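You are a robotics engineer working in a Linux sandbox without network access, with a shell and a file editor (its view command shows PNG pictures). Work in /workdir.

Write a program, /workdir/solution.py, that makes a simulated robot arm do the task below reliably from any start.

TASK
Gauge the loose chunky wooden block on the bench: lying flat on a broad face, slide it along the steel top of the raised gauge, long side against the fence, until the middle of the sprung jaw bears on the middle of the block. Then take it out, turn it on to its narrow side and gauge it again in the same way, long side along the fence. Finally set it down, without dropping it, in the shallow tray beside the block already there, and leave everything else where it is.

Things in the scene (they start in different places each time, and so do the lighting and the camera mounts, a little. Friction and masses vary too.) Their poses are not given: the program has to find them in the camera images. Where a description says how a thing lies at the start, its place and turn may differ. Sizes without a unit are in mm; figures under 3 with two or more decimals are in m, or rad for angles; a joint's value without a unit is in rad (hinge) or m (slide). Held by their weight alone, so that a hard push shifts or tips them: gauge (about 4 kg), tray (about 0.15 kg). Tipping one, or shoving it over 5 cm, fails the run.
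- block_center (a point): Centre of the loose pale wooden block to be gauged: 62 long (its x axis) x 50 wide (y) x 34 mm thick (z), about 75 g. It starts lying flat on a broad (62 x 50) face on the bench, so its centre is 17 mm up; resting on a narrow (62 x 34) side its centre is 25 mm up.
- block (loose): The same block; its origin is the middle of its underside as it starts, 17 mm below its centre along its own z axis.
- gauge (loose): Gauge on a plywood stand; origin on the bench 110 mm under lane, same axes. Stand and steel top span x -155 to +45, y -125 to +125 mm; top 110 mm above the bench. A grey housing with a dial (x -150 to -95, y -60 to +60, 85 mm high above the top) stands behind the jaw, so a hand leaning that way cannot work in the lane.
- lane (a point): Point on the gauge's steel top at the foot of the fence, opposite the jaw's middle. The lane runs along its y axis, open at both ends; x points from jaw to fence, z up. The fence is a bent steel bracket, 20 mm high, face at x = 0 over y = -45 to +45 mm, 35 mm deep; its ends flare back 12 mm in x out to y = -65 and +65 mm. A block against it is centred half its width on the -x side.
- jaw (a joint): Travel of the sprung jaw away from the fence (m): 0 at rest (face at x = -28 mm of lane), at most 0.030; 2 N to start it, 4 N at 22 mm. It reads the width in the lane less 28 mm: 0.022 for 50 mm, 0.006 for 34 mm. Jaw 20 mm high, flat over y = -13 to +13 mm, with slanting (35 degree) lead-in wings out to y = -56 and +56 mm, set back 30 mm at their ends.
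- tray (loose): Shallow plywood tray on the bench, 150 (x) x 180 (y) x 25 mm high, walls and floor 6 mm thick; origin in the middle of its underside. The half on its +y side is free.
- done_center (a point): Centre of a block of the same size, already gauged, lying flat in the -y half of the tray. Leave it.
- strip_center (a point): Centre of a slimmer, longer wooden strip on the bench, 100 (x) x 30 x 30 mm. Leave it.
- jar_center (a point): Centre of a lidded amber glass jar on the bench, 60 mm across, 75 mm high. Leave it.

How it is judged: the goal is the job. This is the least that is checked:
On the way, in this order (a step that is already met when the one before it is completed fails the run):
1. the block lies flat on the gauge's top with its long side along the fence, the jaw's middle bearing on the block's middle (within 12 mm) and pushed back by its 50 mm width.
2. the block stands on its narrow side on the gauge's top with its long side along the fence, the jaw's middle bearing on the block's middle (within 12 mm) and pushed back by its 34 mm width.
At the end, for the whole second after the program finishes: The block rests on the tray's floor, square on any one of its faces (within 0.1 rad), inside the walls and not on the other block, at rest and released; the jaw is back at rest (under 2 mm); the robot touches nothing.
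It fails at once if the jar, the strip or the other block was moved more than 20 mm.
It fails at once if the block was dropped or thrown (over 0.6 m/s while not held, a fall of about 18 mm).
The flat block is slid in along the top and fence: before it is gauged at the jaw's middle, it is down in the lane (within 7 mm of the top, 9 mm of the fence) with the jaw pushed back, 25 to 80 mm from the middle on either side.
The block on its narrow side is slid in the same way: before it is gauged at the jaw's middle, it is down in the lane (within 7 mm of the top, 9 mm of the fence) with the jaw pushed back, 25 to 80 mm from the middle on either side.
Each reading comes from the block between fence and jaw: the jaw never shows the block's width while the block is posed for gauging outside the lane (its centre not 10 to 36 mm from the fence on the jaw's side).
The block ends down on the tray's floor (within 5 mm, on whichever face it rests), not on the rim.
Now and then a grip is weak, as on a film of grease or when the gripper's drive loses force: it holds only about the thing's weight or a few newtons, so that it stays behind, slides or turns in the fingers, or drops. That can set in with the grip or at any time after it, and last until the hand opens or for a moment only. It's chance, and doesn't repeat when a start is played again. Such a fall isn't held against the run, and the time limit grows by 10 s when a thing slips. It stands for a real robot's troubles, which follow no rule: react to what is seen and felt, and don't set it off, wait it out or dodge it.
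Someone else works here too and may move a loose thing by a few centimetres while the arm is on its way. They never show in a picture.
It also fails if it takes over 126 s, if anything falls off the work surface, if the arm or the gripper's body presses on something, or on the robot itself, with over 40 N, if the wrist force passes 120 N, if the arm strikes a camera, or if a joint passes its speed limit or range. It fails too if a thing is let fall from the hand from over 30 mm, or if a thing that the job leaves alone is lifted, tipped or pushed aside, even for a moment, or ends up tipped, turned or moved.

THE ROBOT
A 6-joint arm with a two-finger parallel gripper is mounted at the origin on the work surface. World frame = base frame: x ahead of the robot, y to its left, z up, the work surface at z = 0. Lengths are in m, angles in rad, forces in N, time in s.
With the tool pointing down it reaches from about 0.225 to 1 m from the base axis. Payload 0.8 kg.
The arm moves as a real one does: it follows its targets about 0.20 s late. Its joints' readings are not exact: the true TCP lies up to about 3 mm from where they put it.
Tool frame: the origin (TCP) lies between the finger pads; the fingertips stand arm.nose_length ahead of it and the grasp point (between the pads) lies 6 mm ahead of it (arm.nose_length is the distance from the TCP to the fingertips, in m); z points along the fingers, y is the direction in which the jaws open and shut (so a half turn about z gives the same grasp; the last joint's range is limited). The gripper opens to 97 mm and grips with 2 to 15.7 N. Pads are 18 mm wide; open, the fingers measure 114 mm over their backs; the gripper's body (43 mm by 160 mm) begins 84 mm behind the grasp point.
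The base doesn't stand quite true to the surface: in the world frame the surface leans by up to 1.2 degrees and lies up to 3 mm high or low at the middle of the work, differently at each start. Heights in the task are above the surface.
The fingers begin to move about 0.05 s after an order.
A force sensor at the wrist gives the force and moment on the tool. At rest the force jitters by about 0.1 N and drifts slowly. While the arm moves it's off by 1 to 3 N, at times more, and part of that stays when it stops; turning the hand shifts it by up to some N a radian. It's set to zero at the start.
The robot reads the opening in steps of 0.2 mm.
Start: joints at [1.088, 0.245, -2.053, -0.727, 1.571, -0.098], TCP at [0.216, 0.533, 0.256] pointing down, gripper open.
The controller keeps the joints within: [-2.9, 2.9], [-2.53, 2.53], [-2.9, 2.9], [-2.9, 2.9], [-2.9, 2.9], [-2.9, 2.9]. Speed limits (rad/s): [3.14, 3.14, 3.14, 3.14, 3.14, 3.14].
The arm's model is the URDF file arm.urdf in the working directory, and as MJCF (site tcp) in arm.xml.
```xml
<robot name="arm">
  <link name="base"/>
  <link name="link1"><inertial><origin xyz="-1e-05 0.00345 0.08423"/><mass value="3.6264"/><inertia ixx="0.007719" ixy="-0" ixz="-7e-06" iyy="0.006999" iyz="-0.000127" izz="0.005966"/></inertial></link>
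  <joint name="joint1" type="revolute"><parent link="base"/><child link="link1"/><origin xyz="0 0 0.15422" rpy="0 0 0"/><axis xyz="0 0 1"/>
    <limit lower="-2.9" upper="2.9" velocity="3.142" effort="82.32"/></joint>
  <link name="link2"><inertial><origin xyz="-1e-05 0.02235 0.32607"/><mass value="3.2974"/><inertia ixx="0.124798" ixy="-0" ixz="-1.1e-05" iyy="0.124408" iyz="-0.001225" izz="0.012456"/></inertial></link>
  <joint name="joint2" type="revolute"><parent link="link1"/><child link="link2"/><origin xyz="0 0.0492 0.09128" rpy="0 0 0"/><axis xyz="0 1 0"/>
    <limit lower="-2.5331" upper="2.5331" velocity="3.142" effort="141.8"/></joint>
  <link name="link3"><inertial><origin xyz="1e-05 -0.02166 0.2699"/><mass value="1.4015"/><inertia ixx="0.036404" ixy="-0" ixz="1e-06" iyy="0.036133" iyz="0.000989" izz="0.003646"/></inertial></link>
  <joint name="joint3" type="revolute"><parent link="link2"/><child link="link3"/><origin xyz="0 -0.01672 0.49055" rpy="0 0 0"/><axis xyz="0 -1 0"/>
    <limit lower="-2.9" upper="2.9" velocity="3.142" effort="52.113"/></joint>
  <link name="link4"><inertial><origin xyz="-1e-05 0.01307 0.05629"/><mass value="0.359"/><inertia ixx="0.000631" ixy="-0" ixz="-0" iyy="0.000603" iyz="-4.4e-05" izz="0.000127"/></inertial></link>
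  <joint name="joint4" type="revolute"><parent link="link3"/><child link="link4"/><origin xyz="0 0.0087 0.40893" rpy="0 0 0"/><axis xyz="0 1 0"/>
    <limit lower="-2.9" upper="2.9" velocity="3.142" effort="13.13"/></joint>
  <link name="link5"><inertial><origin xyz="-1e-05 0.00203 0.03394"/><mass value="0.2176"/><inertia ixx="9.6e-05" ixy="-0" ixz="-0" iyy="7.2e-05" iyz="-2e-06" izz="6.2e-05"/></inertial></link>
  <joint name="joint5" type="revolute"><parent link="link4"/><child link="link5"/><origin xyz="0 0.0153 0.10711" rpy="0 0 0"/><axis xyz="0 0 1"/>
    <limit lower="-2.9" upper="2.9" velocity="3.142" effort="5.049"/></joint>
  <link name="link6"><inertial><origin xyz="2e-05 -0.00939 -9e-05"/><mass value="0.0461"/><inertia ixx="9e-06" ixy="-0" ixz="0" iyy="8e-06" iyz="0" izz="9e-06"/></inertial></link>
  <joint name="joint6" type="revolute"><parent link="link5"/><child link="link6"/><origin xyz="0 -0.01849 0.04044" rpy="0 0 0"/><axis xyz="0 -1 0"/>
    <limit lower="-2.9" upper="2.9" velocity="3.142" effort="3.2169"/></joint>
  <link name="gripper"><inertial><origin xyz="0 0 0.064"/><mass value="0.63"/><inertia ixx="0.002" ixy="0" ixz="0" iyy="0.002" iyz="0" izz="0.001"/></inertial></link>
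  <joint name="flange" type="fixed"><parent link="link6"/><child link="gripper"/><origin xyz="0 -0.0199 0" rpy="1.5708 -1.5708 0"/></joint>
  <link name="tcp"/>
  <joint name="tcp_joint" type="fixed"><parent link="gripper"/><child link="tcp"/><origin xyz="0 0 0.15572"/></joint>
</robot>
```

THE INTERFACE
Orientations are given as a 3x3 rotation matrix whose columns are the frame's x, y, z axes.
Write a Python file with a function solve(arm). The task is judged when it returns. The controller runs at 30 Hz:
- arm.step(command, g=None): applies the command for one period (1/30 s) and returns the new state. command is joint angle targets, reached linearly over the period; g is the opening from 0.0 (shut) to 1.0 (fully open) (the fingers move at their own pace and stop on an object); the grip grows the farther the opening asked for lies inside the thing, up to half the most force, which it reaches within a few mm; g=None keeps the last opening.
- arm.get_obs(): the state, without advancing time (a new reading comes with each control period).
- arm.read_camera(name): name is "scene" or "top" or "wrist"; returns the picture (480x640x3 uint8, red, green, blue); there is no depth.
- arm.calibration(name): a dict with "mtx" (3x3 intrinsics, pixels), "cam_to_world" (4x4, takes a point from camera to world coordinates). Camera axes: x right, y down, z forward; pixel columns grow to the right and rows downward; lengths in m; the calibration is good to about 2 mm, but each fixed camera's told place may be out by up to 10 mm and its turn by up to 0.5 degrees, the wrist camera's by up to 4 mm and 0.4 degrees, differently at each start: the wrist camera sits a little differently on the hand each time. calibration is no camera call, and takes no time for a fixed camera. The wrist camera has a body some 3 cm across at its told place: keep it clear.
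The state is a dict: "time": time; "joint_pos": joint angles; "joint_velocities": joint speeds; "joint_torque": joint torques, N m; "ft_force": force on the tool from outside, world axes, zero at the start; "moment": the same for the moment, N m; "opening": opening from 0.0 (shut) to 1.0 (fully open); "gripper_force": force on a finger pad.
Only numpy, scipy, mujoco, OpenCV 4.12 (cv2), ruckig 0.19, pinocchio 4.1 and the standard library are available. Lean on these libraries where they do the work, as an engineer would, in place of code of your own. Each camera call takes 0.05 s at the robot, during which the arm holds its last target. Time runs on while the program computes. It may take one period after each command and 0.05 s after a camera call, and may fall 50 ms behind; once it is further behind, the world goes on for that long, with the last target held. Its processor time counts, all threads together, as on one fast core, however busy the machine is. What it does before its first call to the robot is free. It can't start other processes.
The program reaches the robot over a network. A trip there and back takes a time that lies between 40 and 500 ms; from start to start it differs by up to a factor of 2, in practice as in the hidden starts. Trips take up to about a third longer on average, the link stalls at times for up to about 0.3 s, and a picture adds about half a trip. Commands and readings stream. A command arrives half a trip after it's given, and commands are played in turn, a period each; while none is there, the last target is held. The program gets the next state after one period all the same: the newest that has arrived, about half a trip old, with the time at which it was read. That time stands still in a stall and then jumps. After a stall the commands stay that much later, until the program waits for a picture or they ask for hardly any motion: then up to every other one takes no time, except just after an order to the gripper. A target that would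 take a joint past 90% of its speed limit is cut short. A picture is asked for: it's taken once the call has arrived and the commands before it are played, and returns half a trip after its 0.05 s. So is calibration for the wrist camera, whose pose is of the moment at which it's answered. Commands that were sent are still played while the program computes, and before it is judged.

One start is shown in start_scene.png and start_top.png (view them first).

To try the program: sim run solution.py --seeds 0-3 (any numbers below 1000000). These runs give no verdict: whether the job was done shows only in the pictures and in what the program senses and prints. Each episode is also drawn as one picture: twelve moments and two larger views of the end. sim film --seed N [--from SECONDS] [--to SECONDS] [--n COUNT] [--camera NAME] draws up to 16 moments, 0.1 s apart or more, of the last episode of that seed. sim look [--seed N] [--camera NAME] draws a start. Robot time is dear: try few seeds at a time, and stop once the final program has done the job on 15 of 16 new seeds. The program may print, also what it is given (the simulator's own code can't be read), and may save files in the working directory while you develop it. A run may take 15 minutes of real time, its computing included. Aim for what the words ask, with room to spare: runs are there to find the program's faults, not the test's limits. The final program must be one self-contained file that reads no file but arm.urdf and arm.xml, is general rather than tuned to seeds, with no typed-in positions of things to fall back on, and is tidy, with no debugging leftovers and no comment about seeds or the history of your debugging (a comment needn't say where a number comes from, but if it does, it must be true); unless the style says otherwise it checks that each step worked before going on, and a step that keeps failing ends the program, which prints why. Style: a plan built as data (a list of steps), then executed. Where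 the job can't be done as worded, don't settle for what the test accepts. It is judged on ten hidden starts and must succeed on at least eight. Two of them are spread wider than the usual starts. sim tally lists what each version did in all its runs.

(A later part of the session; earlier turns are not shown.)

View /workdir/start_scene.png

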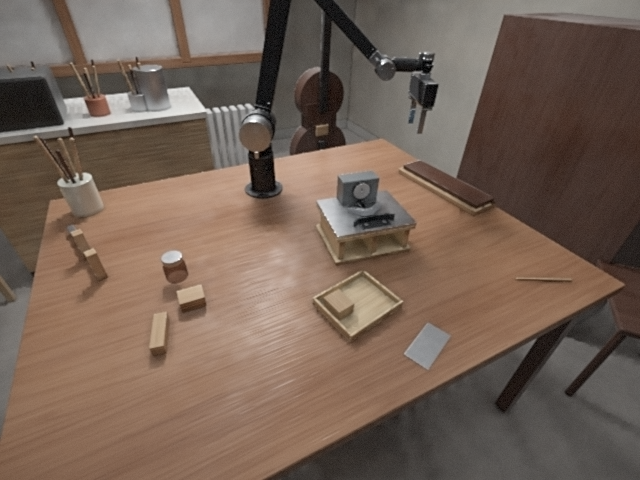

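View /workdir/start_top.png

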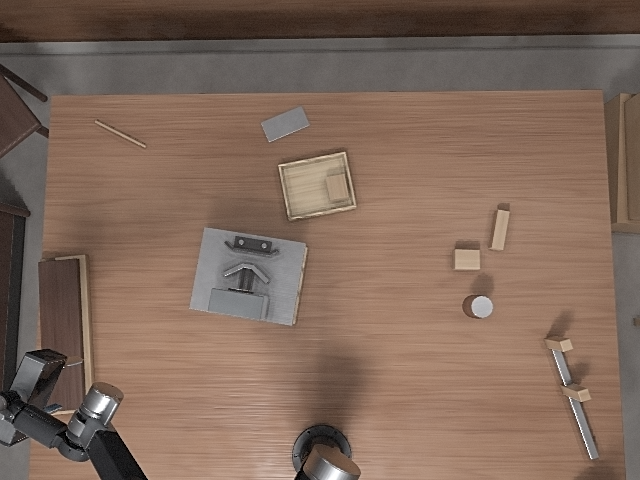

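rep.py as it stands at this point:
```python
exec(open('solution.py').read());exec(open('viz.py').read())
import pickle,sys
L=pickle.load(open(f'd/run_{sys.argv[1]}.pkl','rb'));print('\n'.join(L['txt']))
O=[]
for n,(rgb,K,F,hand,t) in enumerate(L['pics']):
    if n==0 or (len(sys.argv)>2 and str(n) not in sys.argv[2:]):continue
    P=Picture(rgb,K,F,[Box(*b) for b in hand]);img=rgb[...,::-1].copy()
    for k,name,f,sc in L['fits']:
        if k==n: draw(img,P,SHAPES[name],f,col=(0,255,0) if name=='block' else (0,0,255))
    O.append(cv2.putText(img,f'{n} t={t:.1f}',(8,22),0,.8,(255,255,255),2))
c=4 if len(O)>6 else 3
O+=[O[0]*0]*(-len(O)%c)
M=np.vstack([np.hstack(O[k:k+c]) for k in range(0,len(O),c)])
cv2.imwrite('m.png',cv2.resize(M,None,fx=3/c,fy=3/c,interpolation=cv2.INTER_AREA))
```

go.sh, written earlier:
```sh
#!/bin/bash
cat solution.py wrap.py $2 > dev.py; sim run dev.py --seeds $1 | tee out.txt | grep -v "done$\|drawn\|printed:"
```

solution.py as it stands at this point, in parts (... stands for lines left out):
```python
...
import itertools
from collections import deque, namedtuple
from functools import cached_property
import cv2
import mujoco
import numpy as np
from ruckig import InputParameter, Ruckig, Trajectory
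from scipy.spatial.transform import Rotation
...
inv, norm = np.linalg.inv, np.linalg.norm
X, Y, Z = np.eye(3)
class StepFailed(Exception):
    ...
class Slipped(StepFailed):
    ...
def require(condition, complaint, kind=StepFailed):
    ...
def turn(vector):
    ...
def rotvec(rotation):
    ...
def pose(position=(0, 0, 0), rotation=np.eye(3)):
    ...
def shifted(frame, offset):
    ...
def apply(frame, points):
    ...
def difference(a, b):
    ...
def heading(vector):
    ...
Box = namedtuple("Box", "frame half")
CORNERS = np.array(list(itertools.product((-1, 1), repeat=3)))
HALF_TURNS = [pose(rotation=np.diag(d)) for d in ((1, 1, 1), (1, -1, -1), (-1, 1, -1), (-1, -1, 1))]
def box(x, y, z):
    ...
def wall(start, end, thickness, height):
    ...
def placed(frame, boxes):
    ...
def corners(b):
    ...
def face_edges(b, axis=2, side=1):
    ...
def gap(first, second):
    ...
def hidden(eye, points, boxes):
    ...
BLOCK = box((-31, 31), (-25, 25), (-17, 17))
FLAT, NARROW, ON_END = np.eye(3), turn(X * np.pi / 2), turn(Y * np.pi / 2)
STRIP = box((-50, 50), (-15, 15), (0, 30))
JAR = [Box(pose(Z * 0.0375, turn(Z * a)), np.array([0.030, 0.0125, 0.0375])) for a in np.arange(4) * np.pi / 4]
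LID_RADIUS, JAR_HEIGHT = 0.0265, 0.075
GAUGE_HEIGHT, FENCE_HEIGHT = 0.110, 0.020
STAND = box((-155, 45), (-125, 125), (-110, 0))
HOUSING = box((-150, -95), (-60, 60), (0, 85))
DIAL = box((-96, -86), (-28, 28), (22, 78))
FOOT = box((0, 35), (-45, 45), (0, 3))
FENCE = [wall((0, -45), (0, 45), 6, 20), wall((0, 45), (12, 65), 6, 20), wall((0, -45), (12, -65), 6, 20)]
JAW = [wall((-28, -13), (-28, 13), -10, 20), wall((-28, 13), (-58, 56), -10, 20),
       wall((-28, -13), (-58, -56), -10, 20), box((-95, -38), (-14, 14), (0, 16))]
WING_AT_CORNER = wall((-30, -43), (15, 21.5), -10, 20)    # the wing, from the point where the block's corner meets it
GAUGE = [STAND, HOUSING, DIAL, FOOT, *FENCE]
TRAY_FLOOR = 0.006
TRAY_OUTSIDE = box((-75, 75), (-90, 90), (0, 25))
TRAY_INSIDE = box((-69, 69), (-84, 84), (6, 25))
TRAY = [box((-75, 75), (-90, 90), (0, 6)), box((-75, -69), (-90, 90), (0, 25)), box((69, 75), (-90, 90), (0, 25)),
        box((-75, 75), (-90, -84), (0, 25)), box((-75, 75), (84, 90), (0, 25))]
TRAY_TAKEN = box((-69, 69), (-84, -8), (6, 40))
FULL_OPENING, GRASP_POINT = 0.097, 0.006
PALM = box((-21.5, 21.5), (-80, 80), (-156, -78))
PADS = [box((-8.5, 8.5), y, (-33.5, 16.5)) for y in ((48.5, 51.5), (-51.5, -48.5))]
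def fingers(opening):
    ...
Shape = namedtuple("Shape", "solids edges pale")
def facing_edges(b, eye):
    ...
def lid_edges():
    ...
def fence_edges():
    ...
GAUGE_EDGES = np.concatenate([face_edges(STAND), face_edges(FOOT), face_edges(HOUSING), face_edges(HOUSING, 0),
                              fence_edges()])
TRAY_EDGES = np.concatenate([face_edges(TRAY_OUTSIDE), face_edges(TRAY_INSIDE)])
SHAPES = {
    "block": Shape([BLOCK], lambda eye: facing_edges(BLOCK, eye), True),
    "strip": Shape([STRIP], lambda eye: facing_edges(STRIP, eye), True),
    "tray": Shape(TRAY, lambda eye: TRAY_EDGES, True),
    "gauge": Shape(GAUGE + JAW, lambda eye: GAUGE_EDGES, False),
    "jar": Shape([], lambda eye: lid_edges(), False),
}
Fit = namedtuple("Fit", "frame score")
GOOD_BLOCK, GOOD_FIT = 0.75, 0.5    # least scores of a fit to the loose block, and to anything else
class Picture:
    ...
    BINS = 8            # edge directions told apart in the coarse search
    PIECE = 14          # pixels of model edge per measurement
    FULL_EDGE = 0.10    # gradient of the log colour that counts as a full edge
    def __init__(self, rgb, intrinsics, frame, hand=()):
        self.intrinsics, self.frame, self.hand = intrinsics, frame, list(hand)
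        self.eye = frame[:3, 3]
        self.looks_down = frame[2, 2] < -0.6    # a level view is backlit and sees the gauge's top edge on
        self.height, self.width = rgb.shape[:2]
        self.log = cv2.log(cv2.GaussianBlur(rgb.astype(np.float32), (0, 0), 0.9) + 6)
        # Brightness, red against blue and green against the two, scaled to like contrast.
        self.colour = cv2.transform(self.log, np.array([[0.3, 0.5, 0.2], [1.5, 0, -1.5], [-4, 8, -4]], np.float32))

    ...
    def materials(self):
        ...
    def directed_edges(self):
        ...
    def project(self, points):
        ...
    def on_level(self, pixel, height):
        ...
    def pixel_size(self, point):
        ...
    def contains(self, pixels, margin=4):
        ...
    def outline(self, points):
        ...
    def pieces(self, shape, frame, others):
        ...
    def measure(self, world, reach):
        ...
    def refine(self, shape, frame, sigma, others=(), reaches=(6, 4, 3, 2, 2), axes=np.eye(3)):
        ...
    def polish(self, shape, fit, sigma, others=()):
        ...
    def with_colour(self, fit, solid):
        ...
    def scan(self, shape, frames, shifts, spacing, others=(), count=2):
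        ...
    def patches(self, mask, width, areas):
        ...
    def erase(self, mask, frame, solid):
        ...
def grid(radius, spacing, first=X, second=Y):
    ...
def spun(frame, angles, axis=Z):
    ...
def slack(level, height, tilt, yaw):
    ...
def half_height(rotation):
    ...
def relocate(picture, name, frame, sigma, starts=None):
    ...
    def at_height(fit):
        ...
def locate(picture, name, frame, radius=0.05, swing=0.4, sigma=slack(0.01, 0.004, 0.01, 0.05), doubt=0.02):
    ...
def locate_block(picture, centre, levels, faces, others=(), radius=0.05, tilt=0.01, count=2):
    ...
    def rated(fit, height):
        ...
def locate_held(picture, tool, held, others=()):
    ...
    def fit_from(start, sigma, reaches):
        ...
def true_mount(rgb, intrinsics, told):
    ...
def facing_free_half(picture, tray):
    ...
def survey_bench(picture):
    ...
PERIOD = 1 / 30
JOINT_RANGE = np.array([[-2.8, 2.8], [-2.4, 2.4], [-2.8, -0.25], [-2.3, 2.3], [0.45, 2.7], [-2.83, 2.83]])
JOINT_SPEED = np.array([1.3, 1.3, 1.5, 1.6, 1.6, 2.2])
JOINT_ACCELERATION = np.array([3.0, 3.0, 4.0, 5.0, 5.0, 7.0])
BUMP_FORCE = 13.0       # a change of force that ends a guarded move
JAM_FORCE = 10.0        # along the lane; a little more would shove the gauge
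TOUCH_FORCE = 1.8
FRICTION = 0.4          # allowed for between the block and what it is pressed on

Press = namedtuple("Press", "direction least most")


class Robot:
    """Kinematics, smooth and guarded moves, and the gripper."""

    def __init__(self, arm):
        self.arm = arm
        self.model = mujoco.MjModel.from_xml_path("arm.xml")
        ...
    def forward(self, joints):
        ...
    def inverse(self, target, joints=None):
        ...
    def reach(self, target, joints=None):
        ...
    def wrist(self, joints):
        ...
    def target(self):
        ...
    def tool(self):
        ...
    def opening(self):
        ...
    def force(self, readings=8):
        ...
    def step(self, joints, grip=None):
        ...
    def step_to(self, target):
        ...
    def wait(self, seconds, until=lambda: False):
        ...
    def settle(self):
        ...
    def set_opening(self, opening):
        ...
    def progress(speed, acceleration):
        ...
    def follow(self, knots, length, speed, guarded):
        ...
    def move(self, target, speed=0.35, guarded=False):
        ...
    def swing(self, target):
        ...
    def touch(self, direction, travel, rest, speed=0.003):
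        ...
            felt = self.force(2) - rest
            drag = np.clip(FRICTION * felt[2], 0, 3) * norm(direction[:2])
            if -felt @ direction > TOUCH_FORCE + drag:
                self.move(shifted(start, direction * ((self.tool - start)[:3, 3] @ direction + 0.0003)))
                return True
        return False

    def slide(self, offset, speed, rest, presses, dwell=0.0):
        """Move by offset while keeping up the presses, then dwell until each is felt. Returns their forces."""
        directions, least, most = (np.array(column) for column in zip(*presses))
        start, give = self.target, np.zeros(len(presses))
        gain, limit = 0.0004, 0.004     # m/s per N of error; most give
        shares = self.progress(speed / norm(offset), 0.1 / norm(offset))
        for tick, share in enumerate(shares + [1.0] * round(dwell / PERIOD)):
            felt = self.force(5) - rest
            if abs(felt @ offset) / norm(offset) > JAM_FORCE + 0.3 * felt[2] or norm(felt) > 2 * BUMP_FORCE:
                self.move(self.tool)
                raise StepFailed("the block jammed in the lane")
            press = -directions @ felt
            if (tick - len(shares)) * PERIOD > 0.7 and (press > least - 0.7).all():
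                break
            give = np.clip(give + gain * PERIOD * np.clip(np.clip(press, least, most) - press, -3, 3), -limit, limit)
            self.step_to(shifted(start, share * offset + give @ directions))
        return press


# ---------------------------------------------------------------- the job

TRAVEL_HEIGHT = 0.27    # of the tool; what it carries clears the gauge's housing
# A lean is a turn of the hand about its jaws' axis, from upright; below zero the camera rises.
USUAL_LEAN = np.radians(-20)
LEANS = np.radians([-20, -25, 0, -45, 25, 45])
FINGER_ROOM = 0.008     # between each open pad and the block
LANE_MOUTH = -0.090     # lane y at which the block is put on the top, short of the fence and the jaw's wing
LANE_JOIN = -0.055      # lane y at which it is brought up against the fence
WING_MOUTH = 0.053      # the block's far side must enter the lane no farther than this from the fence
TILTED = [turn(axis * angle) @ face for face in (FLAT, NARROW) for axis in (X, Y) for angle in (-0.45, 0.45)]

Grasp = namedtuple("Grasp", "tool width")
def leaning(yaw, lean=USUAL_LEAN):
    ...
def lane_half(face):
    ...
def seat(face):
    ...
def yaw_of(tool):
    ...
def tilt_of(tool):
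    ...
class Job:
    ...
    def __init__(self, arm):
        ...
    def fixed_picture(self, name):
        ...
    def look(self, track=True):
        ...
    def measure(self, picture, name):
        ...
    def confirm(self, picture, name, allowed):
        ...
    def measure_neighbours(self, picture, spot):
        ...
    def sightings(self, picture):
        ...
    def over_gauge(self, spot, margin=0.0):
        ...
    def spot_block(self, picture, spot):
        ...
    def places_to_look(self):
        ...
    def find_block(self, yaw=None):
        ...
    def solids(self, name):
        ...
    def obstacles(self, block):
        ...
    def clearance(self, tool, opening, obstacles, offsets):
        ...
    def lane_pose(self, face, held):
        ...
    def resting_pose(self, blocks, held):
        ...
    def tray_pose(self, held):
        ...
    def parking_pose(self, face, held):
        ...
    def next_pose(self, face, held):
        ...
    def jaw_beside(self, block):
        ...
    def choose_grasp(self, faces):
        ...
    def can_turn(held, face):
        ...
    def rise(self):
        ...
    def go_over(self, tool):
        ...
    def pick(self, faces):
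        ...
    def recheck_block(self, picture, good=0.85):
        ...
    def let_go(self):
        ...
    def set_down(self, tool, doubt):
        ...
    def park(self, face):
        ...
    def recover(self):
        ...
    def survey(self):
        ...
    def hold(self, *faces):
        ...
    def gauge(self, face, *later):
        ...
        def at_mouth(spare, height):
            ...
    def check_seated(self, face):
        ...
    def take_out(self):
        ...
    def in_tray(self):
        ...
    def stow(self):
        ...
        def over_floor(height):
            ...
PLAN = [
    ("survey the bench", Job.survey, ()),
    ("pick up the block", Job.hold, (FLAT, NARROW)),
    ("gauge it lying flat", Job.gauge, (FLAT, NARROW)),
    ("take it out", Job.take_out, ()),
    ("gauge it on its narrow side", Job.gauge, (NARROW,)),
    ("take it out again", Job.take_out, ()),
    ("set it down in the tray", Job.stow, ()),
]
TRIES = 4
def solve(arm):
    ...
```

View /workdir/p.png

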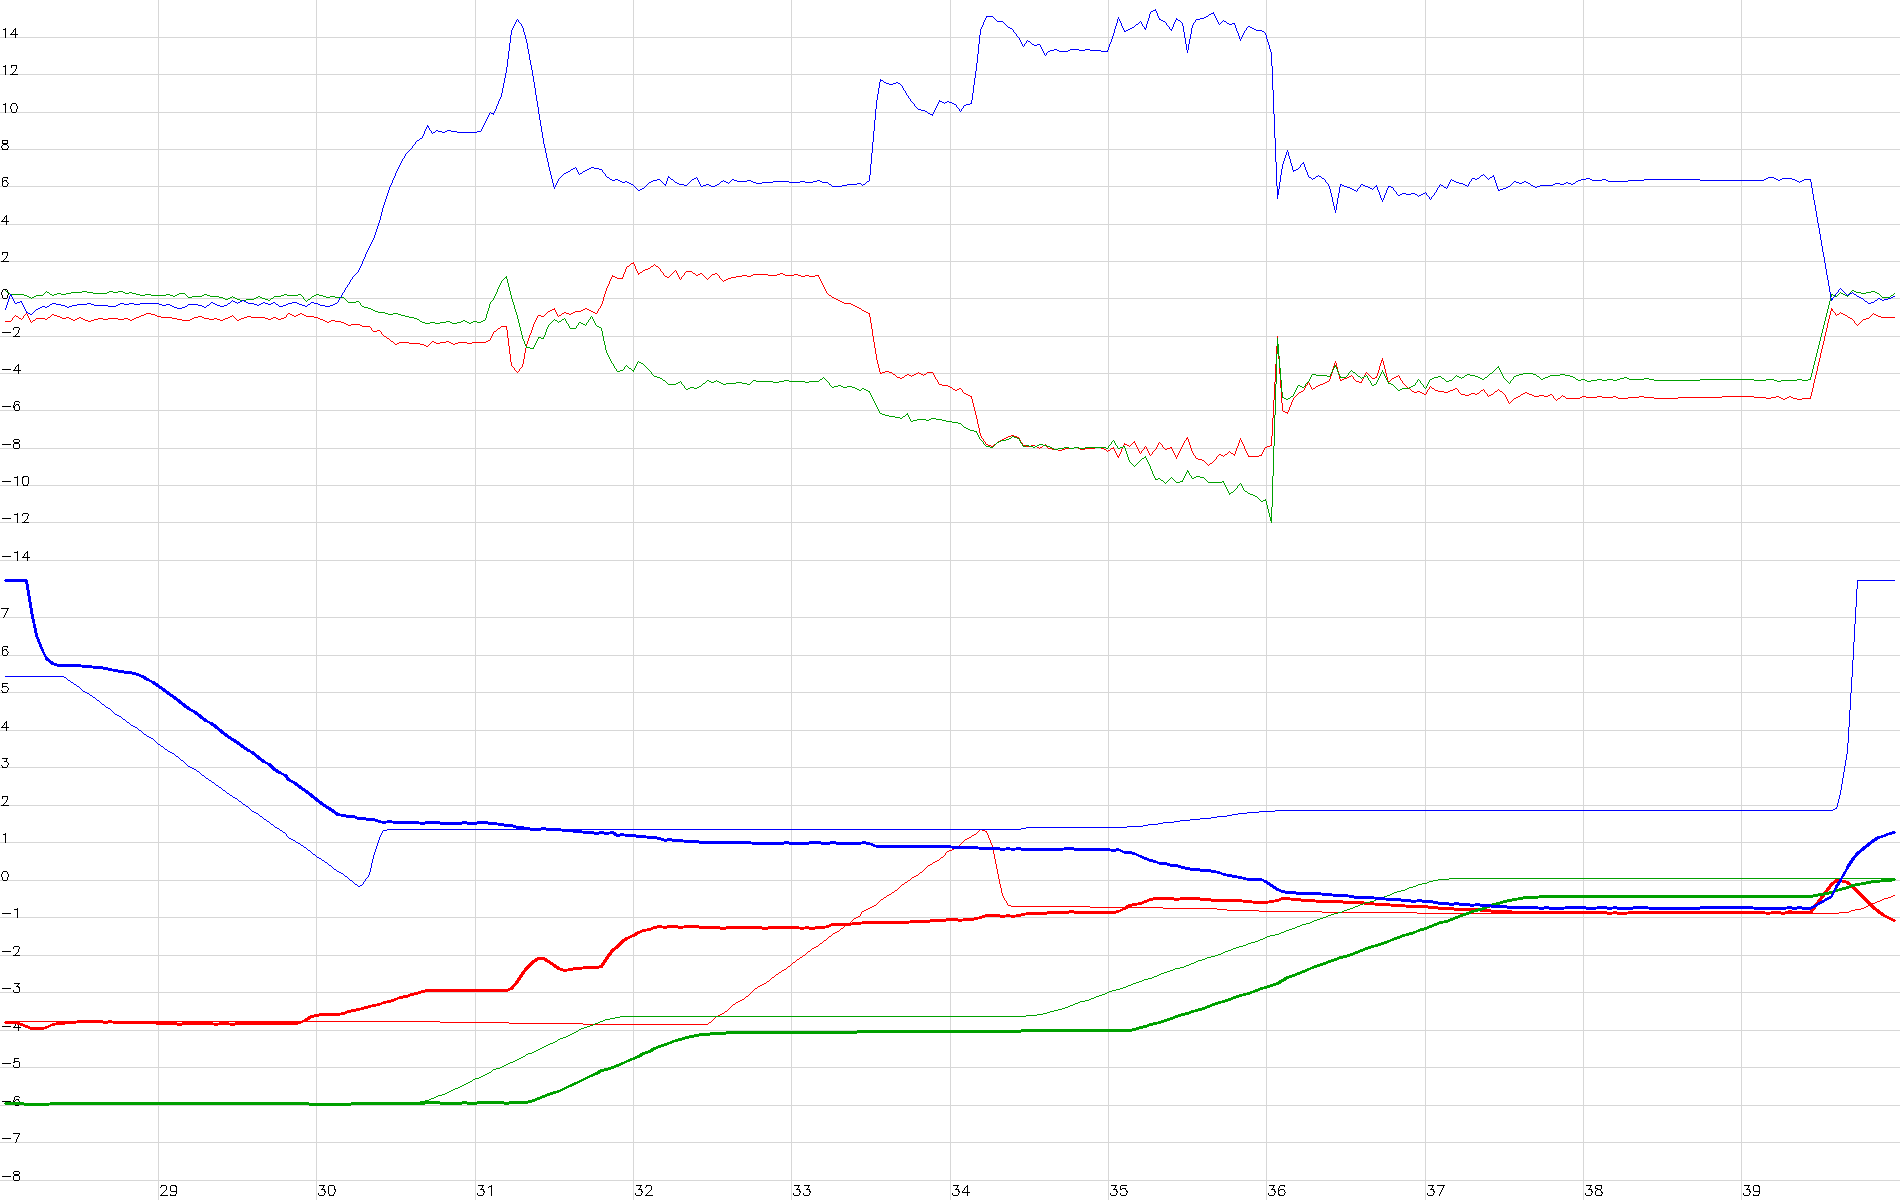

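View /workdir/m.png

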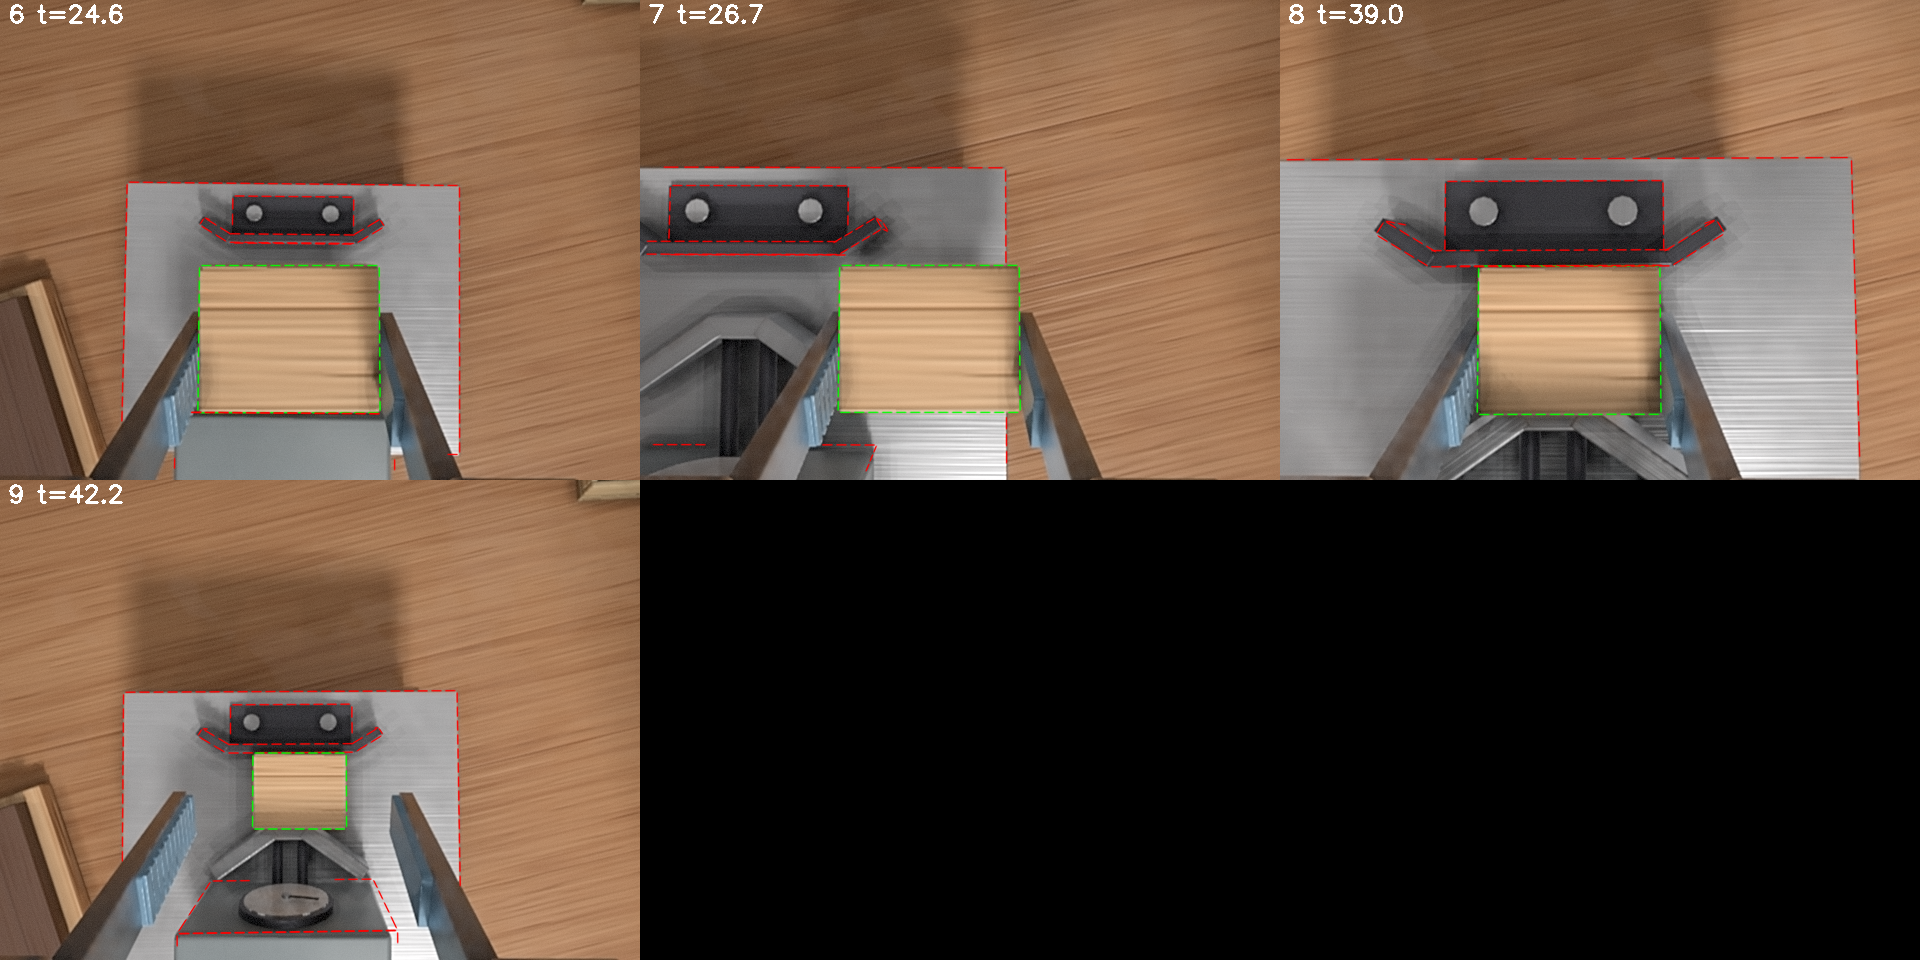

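```bash
cd /workdir && cat > e.py <<'EOF'
exec(open('ed.py').read())
cut('    def slide(self, offset','# ---------------------------------------------------------------- the job','''    def slide(self, offset, speed, rest, presses, dwell=0.0):
        """Move by offset while keeping up the presses, and return their forces.

        Friction holds the arm back, so for up to dwell seconds it is led on until it is there and each press is felt.
        """
        directions, least, most = (np.array(column) for column in zip(*presses))
        start, along = self.target, offset / norm(offset)
        give, lead = np.zeros(len(presses)), 0.0
        shares = self.progress(speed / norm(offset), 0.1 / norm(offset))
        for tick, share in enumerate(shares + [1.0] * round(dwell / PERIOD)):
            felt = self.force(5) - rest
            if abs(felt @ along) > JAM_FORCE + 0.3 * felt[2] or norm(felt) > 2 * BUMP_FORCE:
                self.move(self.tool)
                raise StepFailed("the block jammed in the lane")
            press = -directions @ felt
            if (tick - len(shares)) * PERIOD > 0.7:
                short = (shifted(start, offset) - self.tool)[:3, 3] @ along
                if short < 0.0025 and (press > least - 0.7).all():
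                    break
                lead = min(lead + LEAD_GAIN * PERIOD * max(short - 0.001, 0), MOST_LEAD)
            give += PRESS_GAIN * PERIOD * np.clip(np.clip(press, least, most) - press, -3, 3)
            give = np.clip(give, -MOST_GIVE, MOST_GIVE)
            self.step_to(shifted(start, share * offset + lead * along + give @ directions))
        return press


''')
rep('''what it is pressed on

Press''','''what it is pressed on
PRESS_GAIN, MOST_GIVE = 0.0004, 0.004   # m/s per N that a press is outside its band; the most it moves the hand
LEAD_GAIN, MOST_LEAD = 1.2, 0.015       # m/s per m that a slide falls short; the most the target runs ahead

Press''')
rep("a level view is backlit and sees the gauge's top edge on","a level view is backlit and only grazes the gauge's top")
save()
EOF
python e.py; echo wide > fault.txt; ./go.sh 11 inj.py; cat out.txt | tail -20
```

```text
seed 11: ran (48.15 s, 3.46 s of it while the program computed)
  peaks (forces smoothed over 0.04 s; joint_speed as a share of its limit): {'wrist_N': 1.48, 'joint_speed': 0.7}
    log 672031
     14.7 s  gauge it lying flat: the block has left the fingers
     24.7 s  gauge it lying flat: there is no room to grasp the block
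     31.7 s  gauge it lying flat: the block is not under the hand
     46.5 s  gauge it lying flat: the block keeps moving
    giving up: could not gauge it lying flat in 4 tries
1 run
seed 11: ran (48.15 s, 3.46 s of it while the program computed)
  peaks (forces smoothed over 0.04 s; joint_speed as a share of its limit): {'wrist_N': 1.48, 'joint_speed': 0.7}
  printed:
    log 672031
      0.0 s  survey the bench: done
     10.6 s  pick up the block: done
     14.7 s  gauge it lying flat: the block has left the fingers
     24.7 s  gauge it lying flat: there is no room to grasp the block
     31.7 s  gauge it lying flat: the block is not under the hand
     46.5 s  gauge it lying flat: the block keeps moving
    giving up: could not gauge it lying flat in 4 tries
seed 11 drawn, picture: /workdir/pics/film_39_11.png
1 run
```

```bash
cd /workdir && python rep.py 672031
```

View /workdir/m.png

```text
0.0 mount [ 3.9 -1.5 -1.5] 0.69
0.0 pic 1 block [ 709.1 -112.9   23.7   -0.     0.   169.5] 0.91
0.0 pic 1 block [662.8  10.7  22.   -0.   -0.   -9.3] 0.77
0.0 pic 1 survey gauge [468.8 372.2 109.6  -0.   -0.  -13.4] 1.00
0.0 pic 1 survey tray [700.  -61.5   0.4  -0.   -0.  -10.5] 1.00
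0.0 pic 1 survey jar [ 431.4 -383.3    0.1    0.    -0.   -78.7] 1.00
0.0 pic 1 survey strip [ 613.2 -261.6    0.    -0.     0.     1.5] 1.00
0.0 pic 1 survey block [ 542.4 -411.5   17.    -0.    -0.    66.9] 1.00
>>   0.0 s  survey the bench: done
0.0 grasp (array([ 535.5, -408.5,   27.6, -180. ,  -20. ,  -23.1]), np.float64(0.062), np.float64(20.0)) cpu 0.01
5.0 pic 2 jar [ 443.3 -386.1   -1.4   -0.     0.   -78.8] 0.98
5.0 pic 2 block [ 554.3 -415.5   18.2    0.     0.    65.6] 1.27
5.0 grasp (array([ 547.5, -412.4,   28.8,  180. ,  -20. ,  -24.4]), np.float64(0.062), np.float64(20.0)) cpu 0.00
7.5 pic 3 block [ 554.2 -412.7   15.4    0.3    0.2   65.6] 1.16
7.5 pic 3 recheck [ 554.2 -412.7   15.4    0.3    0.2   65.6] 0.84
>>  10.6 s  pick up the block: done
13.5 FAULT wide
>>  14.7 s  gauge it lying flat: the block has left the fingers
15.8 grasp (array([ 434.9,  380.2,  269.9, -180. ,  -20. ,  -13.4]), np.float64(0.062), np.float64(20.0)) cpu 0.01
17.4 pic 4 gauge [482.5 375.4 105.1  -1.   -2.3 -14.2] 0.75
17.4 pic 4 block [432.5 396.4 136.3  90.   -0.   94.8] 1.17
17.4 grasp (array([ 431.2,  396.3,  145.6, -179.9,   45. ,    4.8]), np.float64(0.062), np.float64(45.0)) cpu 0.20
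21.0 pic 5 block [429.1 396.2 138.3  90.3  -0.3 115.7] 0.80
21.0 pic 5 recheck [429.1 396.2 138.3  90.3  -0.3 115.7] 0.52
21.0 grasp (array([ 431.6,  391.2,  157.2, -179.7,   -0.3,  115.7]), np.float64(0.034), np.float64(0.0)) cpu 0.19
24.7 pic 6 block [419.8 403.  140.9  90.3  -0.3 -76.9] 0.77
24.7 pic 6 recheck [419.8 403.  140.9  90.3  -0.3 -76.9] 0.55
24.7 grasp None cpu 0.26
>>  24.7 s  gauge it lying flat: there is no room to grasp the block
25.8 grasp None cpu 0.23
27.9 pic 7 gauge [481.7 375.1 104.5  -0.1  -2.1 -14.2] 0.75
27.9 pic 7 block [431.5 395.5 130.2  90.   -0.   94.3] 1.01
27.9 grasp (array([ 435.8,  395.8,  147.5, -180. ,   45. ,    4.3]), np.float64(0.062), np.float64(45.0)) cpu 0.30
31.7 pic 8 block [419.9 395.9 131.4  90.6   0.2 108.2] 0.75
>>  31.7 s  gauge it lying flat: the block is not under the hand
32.7 grasp (array([ 435.8,  395.8,  147.5, -180. ,   45. ,    4.3]), np.float64(0.062), np.float64(45.0)) cpu 0.34
35.4 pic 9 gauge [481.7 375.9 104.6  -0.9  -2.4 -14.2] 0.81
35.4 pic 9 block [431.7 396.4 136.2  90.   -0.   94.5] 1.05
35.4 grasp (array([ 430.4,  396.3,  145.4, -180. ,   45. ,    4.6]), np.float64(0.062), np.float64(45.0)) cpu 0.30
39.3 pic 10 block [428.6 395.6 137.8  90.   -0.6 114.9] 0.81
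39.3 pic 10 recheck [428.6 395.6 137.8  90.   -0.6 114.9] 0.53
39.3 grasp (array([431. , 390.4, 156.7, 180. ,  -0.6, 114.9]), np.float64(0.034), np.float64(1.0)) cpu 0.22
43.1 pic 11 block [419.1 402.9 144.   90.   -0.6 -84. ] 0.78
43.1 pic 11 recheck [419.1 402.9 144.   90.   -0.6 -84. ] 0.52
43.1 grasp (array([ 424.5,  403.7,  163. , -179.4,   -0. , -174. ]), np.float64(0.062), np.float64(1.0)) cpu 0.21
46.5 pic 12 block [423.  398.6 144.1  90.1  -0.5  86.6] 1.10
46.5 pic 12 recheck [423.  398.6 144.1  90.1  -0.5  86.6] 0.78
>>  46.5 s  gauge it lying flat: the block keeps moving
>> giving up: could not gauge it lying flat in 4 tries
```

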